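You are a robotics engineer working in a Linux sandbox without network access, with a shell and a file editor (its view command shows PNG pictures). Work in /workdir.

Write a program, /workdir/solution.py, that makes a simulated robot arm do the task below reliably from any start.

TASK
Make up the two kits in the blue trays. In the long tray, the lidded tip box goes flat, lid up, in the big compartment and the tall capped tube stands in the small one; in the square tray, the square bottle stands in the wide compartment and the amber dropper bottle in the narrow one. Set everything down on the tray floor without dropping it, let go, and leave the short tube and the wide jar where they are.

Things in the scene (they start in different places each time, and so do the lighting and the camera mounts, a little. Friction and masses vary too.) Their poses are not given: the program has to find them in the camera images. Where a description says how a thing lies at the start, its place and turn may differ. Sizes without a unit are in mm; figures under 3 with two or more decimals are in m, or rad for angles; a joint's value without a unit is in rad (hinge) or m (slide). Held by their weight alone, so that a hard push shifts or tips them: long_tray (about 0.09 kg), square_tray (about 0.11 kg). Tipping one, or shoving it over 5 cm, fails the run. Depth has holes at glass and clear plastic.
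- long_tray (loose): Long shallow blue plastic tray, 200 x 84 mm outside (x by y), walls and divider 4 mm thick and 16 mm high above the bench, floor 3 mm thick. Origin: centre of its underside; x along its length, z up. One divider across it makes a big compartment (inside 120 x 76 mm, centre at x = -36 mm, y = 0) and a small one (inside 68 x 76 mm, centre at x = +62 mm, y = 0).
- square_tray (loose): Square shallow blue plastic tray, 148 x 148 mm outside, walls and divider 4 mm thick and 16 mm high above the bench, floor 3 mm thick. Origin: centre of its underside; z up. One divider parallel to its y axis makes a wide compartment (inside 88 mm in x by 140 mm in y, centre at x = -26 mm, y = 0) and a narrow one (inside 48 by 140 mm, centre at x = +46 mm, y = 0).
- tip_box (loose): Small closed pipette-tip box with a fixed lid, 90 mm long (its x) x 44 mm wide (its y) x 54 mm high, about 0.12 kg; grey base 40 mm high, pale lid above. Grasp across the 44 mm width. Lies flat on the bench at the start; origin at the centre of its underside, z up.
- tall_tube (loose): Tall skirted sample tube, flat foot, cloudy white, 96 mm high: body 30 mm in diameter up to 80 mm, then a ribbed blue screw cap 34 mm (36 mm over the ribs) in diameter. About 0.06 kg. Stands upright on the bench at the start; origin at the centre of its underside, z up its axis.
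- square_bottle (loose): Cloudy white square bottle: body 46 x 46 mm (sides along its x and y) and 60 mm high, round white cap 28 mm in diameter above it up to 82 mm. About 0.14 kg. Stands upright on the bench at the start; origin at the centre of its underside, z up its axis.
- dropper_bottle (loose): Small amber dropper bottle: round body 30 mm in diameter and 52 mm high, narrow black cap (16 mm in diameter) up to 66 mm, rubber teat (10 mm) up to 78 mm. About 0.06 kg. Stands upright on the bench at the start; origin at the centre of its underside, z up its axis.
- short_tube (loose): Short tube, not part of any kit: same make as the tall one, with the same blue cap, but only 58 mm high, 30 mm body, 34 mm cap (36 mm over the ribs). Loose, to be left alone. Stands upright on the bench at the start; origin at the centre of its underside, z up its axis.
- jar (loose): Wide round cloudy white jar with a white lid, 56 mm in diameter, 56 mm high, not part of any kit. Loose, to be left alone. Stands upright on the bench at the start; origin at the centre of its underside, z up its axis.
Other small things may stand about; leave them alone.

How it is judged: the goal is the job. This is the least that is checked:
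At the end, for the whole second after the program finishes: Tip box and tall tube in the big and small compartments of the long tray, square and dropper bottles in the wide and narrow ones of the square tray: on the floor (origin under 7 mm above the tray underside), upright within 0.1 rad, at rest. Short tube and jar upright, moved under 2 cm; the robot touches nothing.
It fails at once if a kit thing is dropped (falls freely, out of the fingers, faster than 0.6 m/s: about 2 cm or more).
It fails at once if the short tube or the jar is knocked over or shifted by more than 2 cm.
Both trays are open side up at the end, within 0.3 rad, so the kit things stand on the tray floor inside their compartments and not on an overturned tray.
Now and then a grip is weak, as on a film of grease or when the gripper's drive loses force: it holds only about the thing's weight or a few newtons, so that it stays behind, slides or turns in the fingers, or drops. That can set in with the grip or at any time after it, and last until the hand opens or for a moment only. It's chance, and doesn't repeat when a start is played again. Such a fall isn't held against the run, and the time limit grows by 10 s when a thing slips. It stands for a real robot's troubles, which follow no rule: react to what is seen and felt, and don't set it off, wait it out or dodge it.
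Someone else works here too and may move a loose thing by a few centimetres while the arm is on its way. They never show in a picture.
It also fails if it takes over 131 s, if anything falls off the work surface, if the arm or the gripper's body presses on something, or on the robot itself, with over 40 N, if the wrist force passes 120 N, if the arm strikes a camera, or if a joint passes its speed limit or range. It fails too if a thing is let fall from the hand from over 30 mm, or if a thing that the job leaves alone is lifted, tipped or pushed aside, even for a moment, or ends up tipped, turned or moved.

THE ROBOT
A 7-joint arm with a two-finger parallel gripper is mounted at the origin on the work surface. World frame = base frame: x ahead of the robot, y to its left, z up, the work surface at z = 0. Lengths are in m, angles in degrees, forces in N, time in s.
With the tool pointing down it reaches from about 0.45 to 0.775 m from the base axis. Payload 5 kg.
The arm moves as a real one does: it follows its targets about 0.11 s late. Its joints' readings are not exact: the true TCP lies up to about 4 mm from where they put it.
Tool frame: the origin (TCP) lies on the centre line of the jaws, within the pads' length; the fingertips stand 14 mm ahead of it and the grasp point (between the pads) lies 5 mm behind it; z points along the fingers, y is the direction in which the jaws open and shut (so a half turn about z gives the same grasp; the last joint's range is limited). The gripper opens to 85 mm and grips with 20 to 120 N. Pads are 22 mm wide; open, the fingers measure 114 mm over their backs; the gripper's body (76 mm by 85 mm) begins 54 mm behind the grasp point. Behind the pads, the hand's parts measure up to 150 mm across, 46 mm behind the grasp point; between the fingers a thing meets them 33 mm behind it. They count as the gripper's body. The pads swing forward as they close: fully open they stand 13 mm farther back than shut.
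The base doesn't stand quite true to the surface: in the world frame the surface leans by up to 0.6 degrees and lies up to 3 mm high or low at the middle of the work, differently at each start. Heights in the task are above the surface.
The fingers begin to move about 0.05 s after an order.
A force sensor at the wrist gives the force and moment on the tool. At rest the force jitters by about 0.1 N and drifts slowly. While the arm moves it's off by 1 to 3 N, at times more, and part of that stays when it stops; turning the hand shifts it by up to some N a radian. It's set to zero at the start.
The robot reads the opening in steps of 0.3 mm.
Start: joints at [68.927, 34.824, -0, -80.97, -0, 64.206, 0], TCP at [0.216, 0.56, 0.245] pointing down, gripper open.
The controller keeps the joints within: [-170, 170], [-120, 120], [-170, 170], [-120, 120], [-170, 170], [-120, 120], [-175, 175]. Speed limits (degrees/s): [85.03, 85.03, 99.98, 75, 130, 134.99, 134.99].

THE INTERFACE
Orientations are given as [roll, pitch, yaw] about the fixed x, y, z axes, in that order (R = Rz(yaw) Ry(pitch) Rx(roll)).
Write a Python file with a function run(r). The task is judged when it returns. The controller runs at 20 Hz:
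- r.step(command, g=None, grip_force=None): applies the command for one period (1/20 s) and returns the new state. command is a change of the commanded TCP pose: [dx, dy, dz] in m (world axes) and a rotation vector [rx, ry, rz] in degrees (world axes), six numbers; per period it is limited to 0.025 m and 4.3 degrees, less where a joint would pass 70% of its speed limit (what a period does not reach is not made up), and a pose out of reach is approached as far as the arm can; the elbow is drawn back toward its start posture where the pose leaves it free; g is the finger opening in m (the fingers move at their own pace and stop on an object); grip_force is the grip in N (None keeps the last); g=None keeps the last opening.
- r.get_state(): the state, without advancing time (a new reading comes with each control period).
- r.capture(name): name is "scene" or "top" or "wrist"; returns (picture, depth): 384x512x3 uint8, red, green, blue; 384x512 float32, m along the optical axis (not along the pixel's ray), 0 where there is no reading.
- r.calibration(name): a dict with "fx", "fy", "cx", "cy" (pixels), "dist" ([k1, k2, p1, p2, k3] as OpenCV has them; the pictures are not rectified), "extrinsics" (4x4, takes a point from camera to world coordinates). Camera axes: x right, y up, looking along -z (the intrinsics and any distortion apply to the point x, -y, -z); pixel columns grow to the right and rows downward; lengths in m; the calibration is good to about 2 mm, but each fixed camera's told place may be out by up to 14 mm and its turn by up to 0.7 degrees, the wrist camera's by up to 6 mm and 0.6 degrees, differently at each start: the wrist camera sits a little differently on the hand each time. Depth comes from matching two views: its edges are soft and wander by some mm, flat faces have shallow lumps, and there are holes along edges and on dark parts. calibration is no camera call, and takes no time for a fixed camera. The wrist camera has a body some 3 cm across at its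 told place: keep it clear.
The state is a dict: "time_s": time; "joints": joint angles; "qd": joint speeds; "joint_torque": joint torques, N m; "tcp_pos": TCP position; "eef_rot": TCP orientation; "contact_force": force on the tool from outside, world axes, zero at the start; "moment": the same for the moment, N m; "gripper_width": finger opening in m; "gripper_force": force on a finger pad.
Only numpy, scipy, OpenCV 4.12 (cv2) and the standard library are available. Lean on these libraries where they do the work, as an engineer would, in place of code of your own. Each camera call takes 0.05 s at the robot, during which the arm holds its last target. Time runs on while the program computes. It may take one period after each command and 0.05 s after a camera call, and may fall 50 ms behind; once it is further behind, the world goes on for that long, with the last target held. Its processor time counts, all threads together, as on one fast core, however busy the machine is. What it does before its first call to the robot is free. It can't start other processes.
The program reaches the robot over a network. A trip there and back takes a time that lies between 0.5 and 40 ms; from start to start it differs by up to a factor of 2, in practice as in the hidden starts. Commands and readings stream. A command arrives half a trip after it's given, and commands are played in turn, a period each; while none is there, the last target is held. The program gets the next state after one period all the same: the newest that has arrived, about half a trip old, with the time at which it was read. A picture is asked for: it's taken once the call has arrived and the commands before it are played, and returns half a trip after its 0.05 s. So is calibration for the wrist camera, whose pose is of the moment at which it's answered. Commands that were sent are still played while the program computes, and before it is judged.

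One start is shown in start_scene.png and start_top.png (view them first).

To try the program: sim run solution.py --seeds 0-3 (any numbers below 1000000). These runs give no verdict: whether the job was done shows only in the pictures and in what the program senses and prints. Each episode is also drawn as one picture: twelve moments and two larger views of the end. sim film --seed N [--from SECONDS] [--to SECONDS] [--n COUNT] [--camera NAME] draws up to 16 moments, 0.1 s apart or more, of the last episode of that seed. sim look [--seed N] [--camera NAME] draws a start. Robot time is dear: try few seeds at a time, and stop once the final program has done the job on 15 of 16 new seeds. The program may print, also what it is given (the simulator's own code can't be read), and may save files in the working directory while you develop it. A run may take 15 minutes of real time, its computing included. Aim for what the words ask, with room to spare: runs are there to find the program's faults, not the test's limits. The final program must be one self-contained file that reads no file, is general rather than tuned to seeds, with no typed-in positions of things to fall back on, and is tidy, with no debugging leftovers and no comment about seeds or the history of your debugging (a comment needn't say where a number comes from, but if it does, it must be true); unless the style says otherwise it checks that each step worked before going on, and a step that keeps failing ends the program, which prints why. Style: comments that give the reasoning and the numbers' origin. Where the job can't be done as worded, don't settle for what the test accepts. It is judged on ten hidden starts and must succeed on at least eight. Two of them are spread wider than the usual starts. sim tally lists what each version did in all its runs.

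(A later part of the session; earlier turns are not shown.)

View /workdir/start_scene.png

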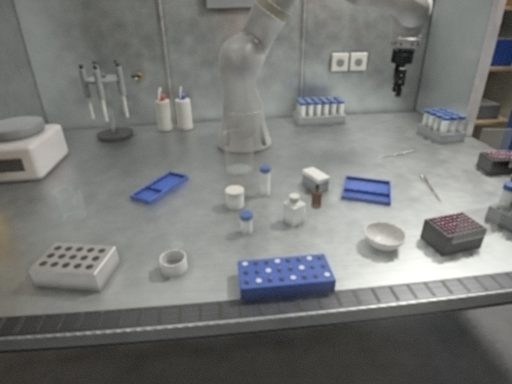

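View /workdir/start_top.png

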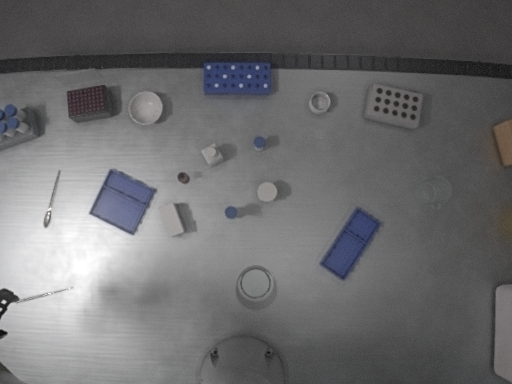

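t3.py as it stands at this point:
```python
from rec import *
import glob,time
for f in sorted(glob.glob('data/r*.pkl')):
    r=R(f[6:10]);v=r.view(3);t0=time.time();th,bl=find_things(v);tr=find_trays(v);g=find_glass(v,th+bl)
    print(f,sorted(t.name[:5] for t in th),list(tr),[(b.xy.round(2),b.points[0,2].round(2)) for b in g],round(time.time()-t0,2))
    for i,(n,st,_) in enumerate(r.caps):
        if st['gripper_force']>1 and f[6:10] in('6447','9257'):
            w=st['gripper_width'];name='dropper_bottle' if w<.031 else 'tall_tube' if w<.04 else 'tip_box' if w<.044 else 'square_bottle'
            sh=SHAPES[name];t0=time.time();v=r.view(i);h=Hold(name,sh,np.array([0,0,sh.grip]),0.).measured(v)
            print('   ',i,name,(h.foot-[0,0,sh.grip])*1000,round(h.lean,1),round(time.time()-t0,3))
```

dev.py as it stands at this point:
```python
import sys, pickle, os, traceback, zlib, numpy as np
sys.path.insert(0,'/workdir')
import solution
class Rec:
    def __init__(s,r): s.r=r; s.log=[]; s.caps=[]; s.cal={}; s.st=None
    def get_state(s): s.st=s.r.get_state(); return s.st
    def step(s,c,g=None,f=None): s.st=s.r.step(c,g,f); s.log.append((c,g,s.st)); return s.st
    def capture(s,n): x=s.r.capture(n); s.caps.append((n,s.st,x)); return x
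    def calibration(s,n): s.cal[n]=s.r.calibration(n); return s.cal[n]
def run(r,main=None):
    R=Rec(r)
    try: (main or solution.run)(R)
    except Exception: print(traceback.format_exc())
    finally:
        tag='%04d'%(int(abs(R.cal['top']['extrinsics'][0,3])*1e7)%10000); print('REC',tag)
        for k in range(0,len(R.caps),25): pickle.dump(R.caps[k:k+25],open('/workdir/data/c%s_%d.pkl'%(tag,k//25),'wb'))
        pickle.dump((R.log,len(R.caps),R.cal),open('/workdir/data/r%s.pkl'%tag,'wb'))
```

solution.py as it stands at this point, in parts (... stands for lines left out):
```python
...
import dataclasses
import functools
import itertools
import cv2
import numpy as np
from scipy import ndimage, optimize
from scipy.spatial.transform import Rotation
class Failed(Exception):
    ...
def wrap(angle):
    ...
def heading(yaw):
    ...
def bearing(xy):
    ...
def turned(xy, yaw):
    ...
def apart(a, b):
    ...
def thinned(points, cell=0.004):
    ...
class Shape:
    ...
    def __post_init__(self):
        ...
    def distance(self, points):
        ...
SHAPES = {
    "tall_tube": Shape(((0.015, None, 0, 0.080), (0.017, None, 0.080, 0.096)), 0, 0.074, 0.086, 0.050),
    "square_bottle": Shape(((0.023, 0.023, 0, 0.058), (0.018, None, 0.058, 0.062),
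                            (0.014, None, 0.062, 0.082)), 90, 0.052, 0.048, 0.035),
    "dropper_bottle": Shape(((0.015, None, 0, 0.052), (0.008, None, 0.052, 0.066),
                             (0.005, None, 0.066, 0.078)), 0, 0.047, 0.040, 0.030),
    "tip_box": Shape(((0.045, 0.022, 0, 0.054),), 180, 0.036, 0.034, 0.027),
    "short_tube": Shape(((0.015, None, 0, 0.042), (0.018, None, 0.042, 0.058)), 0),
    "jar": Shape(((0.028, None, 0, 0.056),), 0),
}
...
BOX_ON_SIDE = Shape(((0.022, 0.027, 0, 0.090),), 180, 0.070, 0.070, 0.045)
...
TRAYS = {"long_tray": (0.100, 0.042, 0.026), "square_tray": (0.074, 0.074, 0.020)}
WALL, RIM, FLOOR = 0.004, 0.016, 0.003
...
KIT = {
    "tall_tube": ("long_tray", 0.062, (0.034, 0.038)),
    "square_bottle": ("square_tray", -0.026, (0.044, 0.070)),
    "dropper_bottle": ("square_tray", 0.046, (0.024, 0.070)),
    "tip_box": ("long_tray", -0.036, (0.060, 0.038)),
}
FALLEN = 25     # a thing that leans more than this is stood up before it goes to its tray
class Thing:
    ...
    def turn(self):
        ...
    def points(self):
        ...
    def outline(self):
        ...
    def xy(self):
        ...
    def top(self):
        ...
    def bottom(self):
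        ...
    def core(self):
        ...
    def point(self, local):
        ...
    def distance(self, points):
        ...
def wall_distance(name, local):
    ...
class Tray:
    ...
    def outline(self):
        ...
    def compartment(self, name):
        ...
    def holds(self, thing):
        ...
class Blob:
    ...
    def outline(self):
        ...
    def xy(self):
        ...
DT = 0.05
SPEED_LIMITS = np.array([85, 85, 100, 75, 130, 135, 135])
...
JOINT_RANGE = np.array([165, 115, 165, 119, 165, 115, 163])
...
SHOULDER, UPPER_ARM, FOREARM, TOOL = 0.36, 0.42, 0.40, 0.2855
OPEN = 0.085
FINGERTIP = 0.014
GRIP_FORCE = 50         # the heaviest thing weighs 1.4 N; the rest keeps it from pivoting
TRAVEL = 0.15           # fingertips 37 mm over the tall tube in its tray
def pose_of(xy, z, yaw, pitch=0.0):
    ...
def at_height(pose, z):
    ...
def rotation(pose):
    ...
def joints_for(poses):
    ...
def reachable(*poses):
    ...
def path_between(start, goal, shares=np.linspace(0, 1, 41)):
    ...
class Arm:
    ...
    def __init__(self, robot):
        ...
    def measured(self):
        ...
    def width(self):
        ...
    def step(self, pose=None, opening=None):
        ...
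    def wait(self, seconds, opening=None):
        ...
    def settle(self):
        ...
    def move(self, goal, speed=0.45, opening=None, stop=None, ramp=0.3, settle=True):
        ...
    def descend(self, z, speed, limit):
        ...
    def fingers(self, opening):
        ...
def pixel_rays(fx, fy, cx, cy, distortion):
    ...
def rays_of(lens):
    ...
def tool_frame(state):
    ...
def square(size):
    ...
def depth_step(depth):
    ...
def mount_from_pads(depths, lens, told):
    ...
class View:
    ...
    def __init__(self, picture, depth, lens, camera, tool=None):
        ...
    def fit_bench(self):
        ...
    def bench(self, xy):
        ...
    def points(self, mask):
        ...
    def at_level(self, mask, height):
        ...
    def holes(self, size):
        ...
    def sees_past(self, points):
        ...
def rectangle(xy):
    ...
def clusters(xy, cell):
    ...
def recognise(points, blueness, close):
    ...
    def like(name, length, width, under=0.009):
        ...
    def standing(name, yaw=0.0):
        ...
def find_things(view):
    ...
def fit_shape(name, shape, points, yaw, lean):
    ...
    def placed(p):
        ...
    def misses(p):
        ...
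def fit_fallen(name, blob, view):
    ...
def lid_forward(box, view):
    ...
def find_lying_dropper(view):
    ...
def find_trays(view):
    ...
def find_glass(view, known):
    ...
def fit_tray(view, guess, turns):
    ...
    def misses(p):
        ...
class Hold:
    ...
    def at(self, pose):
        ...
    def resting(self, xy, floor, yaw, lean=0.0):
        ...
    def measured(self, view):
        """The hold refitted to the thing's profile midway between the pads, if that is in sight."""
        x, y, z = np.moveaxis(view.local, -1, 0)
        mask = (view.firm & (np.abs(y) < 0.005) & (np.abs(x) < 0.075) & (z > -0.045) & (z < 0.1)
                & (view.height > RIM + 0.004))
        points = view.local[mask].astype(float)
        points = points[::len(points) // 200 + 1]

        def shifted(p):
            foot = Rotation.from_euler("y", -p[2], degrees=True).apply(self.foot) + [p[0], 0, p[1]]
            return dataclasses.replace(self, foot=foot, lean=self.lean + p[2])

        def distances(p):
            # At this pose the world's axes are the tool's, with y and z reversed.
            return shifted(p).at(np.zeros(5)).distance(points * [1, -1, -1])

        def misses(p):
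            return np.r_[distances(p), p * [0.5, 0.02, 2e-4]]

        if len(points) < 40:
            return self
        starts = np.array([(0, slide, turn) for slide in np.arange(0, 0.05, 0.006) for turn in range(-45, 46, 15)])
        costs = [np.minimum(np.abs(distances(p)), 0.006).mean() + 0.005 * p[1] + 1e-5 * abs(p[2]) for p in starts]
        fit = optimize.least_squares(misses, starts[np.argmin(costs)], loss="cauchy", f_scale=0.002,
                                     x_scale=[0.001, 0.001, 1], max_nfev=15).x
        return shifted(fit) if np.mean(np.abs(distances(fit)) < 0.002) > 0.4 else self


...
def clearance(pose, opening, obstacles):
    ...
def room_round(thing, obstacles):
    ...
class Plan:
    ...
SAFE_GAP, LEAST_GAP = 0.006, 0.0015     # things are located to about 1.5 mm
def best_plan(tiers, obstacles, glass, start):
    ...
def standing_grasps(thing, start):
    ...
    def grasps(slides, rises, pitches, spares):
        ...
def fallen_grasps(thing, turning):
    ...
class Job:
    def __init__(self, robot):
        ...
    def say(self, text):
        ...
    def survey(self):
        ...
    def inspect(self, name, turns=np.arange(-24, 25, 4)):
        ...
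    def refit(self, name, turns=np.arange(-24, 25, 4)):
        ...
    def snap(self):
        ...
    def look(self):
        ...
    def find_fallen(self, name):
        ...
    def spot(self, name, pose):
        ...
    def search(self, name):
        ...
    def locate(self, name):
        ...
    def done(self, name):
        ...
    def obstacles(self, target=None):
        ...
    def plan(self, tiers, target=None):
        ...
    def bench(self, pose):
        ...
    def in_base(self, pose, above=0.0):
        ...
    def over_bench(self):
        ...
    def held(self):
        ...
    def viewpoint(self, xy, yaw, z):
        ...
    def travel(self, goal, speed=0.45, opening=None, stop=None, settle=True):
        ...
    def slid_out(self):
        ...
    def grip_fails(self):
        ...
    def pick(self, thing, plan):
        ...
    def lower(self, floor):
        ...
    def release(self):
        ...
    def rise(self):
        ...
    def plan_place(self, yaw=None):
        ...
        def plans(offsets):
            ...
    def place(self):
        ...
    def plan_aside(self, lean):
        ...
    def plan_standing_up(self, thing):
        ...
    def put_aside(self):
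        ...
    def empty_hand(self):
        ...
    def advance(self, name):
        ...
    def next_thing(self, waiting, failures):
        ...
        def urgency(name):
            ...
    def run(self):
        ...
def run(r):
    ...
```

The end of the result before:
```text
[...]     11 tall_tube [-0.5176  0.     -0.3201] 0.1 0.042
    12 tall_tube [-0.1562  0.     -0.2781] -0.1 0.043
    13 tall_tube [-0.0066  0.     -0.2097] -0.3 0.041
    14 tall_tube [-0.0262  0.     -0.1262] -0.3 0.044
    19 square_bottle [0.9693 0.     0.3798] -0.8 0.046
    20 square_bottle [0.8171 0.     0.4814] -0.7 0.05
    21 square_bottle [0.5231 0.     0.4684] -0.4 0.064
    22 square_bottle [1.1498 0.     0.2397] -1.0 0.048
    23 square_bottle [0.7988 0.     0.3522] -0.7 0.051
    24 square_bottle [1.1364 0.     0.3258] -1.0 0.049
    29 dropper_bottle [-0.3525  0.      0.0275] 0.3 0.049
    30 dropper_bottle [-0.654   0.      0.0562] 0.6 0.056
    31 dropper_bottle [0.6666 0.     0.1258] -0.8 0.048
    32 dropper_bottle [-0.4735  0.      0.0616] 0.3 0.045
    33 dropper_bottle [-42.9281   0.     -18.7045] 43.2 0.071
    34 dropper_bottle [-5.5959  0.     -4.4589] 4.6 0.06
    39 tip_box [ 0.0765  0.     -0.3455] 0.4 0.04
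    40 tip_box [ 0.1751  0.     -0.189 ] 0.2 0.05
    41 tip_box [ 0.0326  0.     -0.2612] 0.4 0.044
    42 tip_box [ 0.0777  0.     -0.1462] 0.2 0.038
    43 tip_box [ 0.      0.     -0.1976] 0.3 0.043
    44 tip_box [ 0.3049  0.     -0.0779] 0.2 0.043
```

```bash
cd /workdir; python3 - <<'E'
s=open('/workdir/solution.py').read()
s=s.replace('''        points = view.local[mask].astype(float)
        points = points[::len(points) // 200 + 1]
''','''        points = view.local[mask].astype(float)
        # Other things show between the fingers too; the held one is the piece nearest the TCP.
        pieces = [points[member] for member in clusters(points[:, ::2], 0.006) if len(member) >= 40]
        points = min(pieces, key=lambda piece: np.linalg.norm(piece, axis=1).min(), default=None)
        if points is None or np.linalg.norm(points, axis=1).min() > 0.04:
            return self
        points = points[::len(points) // 200 + 1]
''').replace('''        if len(points) < 40:
            return self
''','')
open('/workdir/solution.py','w').write(s)
E
OMP_NUM_THREADS=1 python3 t3.py | grep dropper_b; sim run dev.py --seeds 10,11,13,15
```

```text
    29 dropper_bottle [0.4425 0.     1.176 ] -0.2 0.05
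    30 dropper_bottle [ 1.3082  0.     13.1842] -1.0 0.052
    31 dropper_bottle [ 1.3581  0.     14.3704] -0.9 0.033
    32 dropper_bottle [ 3.178   0.     14.1951] -2.5 0.043
    33 dropper_bottle [ 1.4377  0.     14.1798] -1.2 0.047
    34 dropper_bottle [ 1.9962  0.     14.1247] -1.5 0.043
    29 dropper_bottle [-0.3525  0.      0.0275] 0.3 0.026
    30 dropper_bottle [-0.654   0.      0.0562] 0.6 0.043
    31 dropper_bottle [0.6666 0.     0.1258] -0.8 0.04
    32 dropper_bottle [-0.4735  0.      0.0616] 0.3 0.05
    33 dropper_bottle [-0.1279  0.      0.0975] -0.0 0.045
    34 dropper_bottle [-0.482   0.     -4.2576] 0.1 0.041
seed 10: ran (65.46 s, 0.4 s of it while the program computed)
  peaks (forces smoothed over 0.04 s; joint_speed as a share of its limit): {'wrist_N': 10.71, 'joint_speed': 0.57}
  printed:
     15.3 s  the tall_tube is in its compartment
     28.0 s  the square_bottle is in its compartment
     40.9 s  the dropper_bottle is in its compartment
     45.5 s  tip_box: the grip is weak (3 N, slid 11 mm)
     60.2 s  the tip_box is in its compartment
     64.0 s  both kits are made up
    REC 6447
seed 11: ran (85.98 s, 0.72 s of it while the program computed)
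  peaks (forces smoothed over 0.04 s; joint_speed as a share of its limit): {'wrist_N': 14.37, 'joint_speed': 0.59}
  printed:
     11.5 s  tall_tube: there is no clear way into its compartment
     33.5 s  the square_bottle is in its compartment
     42.3 s  tall_tube: there is no clear way into its compartment
     65.6 s  the tip_box is in its compartment
     73.0 s  tall_tube: there is no clear way into its compartment
     83.9 s  tall_tube: no grasp is within reach and clear of its neighbours
     84.4 s  tall_tube: no grasp is within reach and clear of its neighbours
    Stopped with the kits unfinished: five steps with the tall_tube failed, the last because no grasp is within reach and clear of its neighbours.
    REC 9753
seed 13: ran (94.93 s, 0.28 s of it while the program computed)
  peaks (forces smoothed over 0.04 s; joint_speed as a share of its limit): {'wrist_N': 20.42, 'joint_speed': 0.57}; upsets: ['tip_box was moved 32 mm at 1.9 s']
  printed:
     12.5 s  tall_tube: there is no clear way into its compartment
     24.0 s  tall_tube: the grip is weak (2 N, slid 12 mm)
     32.0 s  tall_tube: the grip failed on the way
     48.9 s  the square_bottle is in its compartment
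     62.5 s  the dropper_bottle is in its compartment
     75.0 s  the tip_box is in its compartment
     82.4 s  tall_tube: there is no clear way into its compartment
     93.4 s  tall_tube: no grasp is within reach and clear of its neighbours
    Stopped with the kits unfinished: five steps with the tall_tube failed, the last because no grasp is within reach and clear of its neighbours.
    REC 2191
seed 15: ran (65.14 s, 0.23 s of it while the program computed)
  peaks (forces smoothed over 0.04 s; joint_speed as a share of its limit): {'wrist_N': 14.72, 'joint_speed': 0.6}
  printed:
     15.0 s  the tall_tube is in its compartment
     26.7 s  the square_bottle is in its compartment
     39.4 s  the dropper_bottle is in its compartment
     44.0 s  tip_box: the grip is weak (11 N, slid 0 mm)
     59.5 s  the tip_box is in its compartment
     63.7 s  both kits are made up
    REC 7107
seed 10 drawn, picture: /workdir/pics/film_18_10.png
seed 11 drawn, picture: /workdir/pics/film_18_11.png
seed 13 drawn, picture: /workdir/pics/film_18_13.png
seed 15 drawn, picture: /workdir/pics/film_18_15.png
4 run
```

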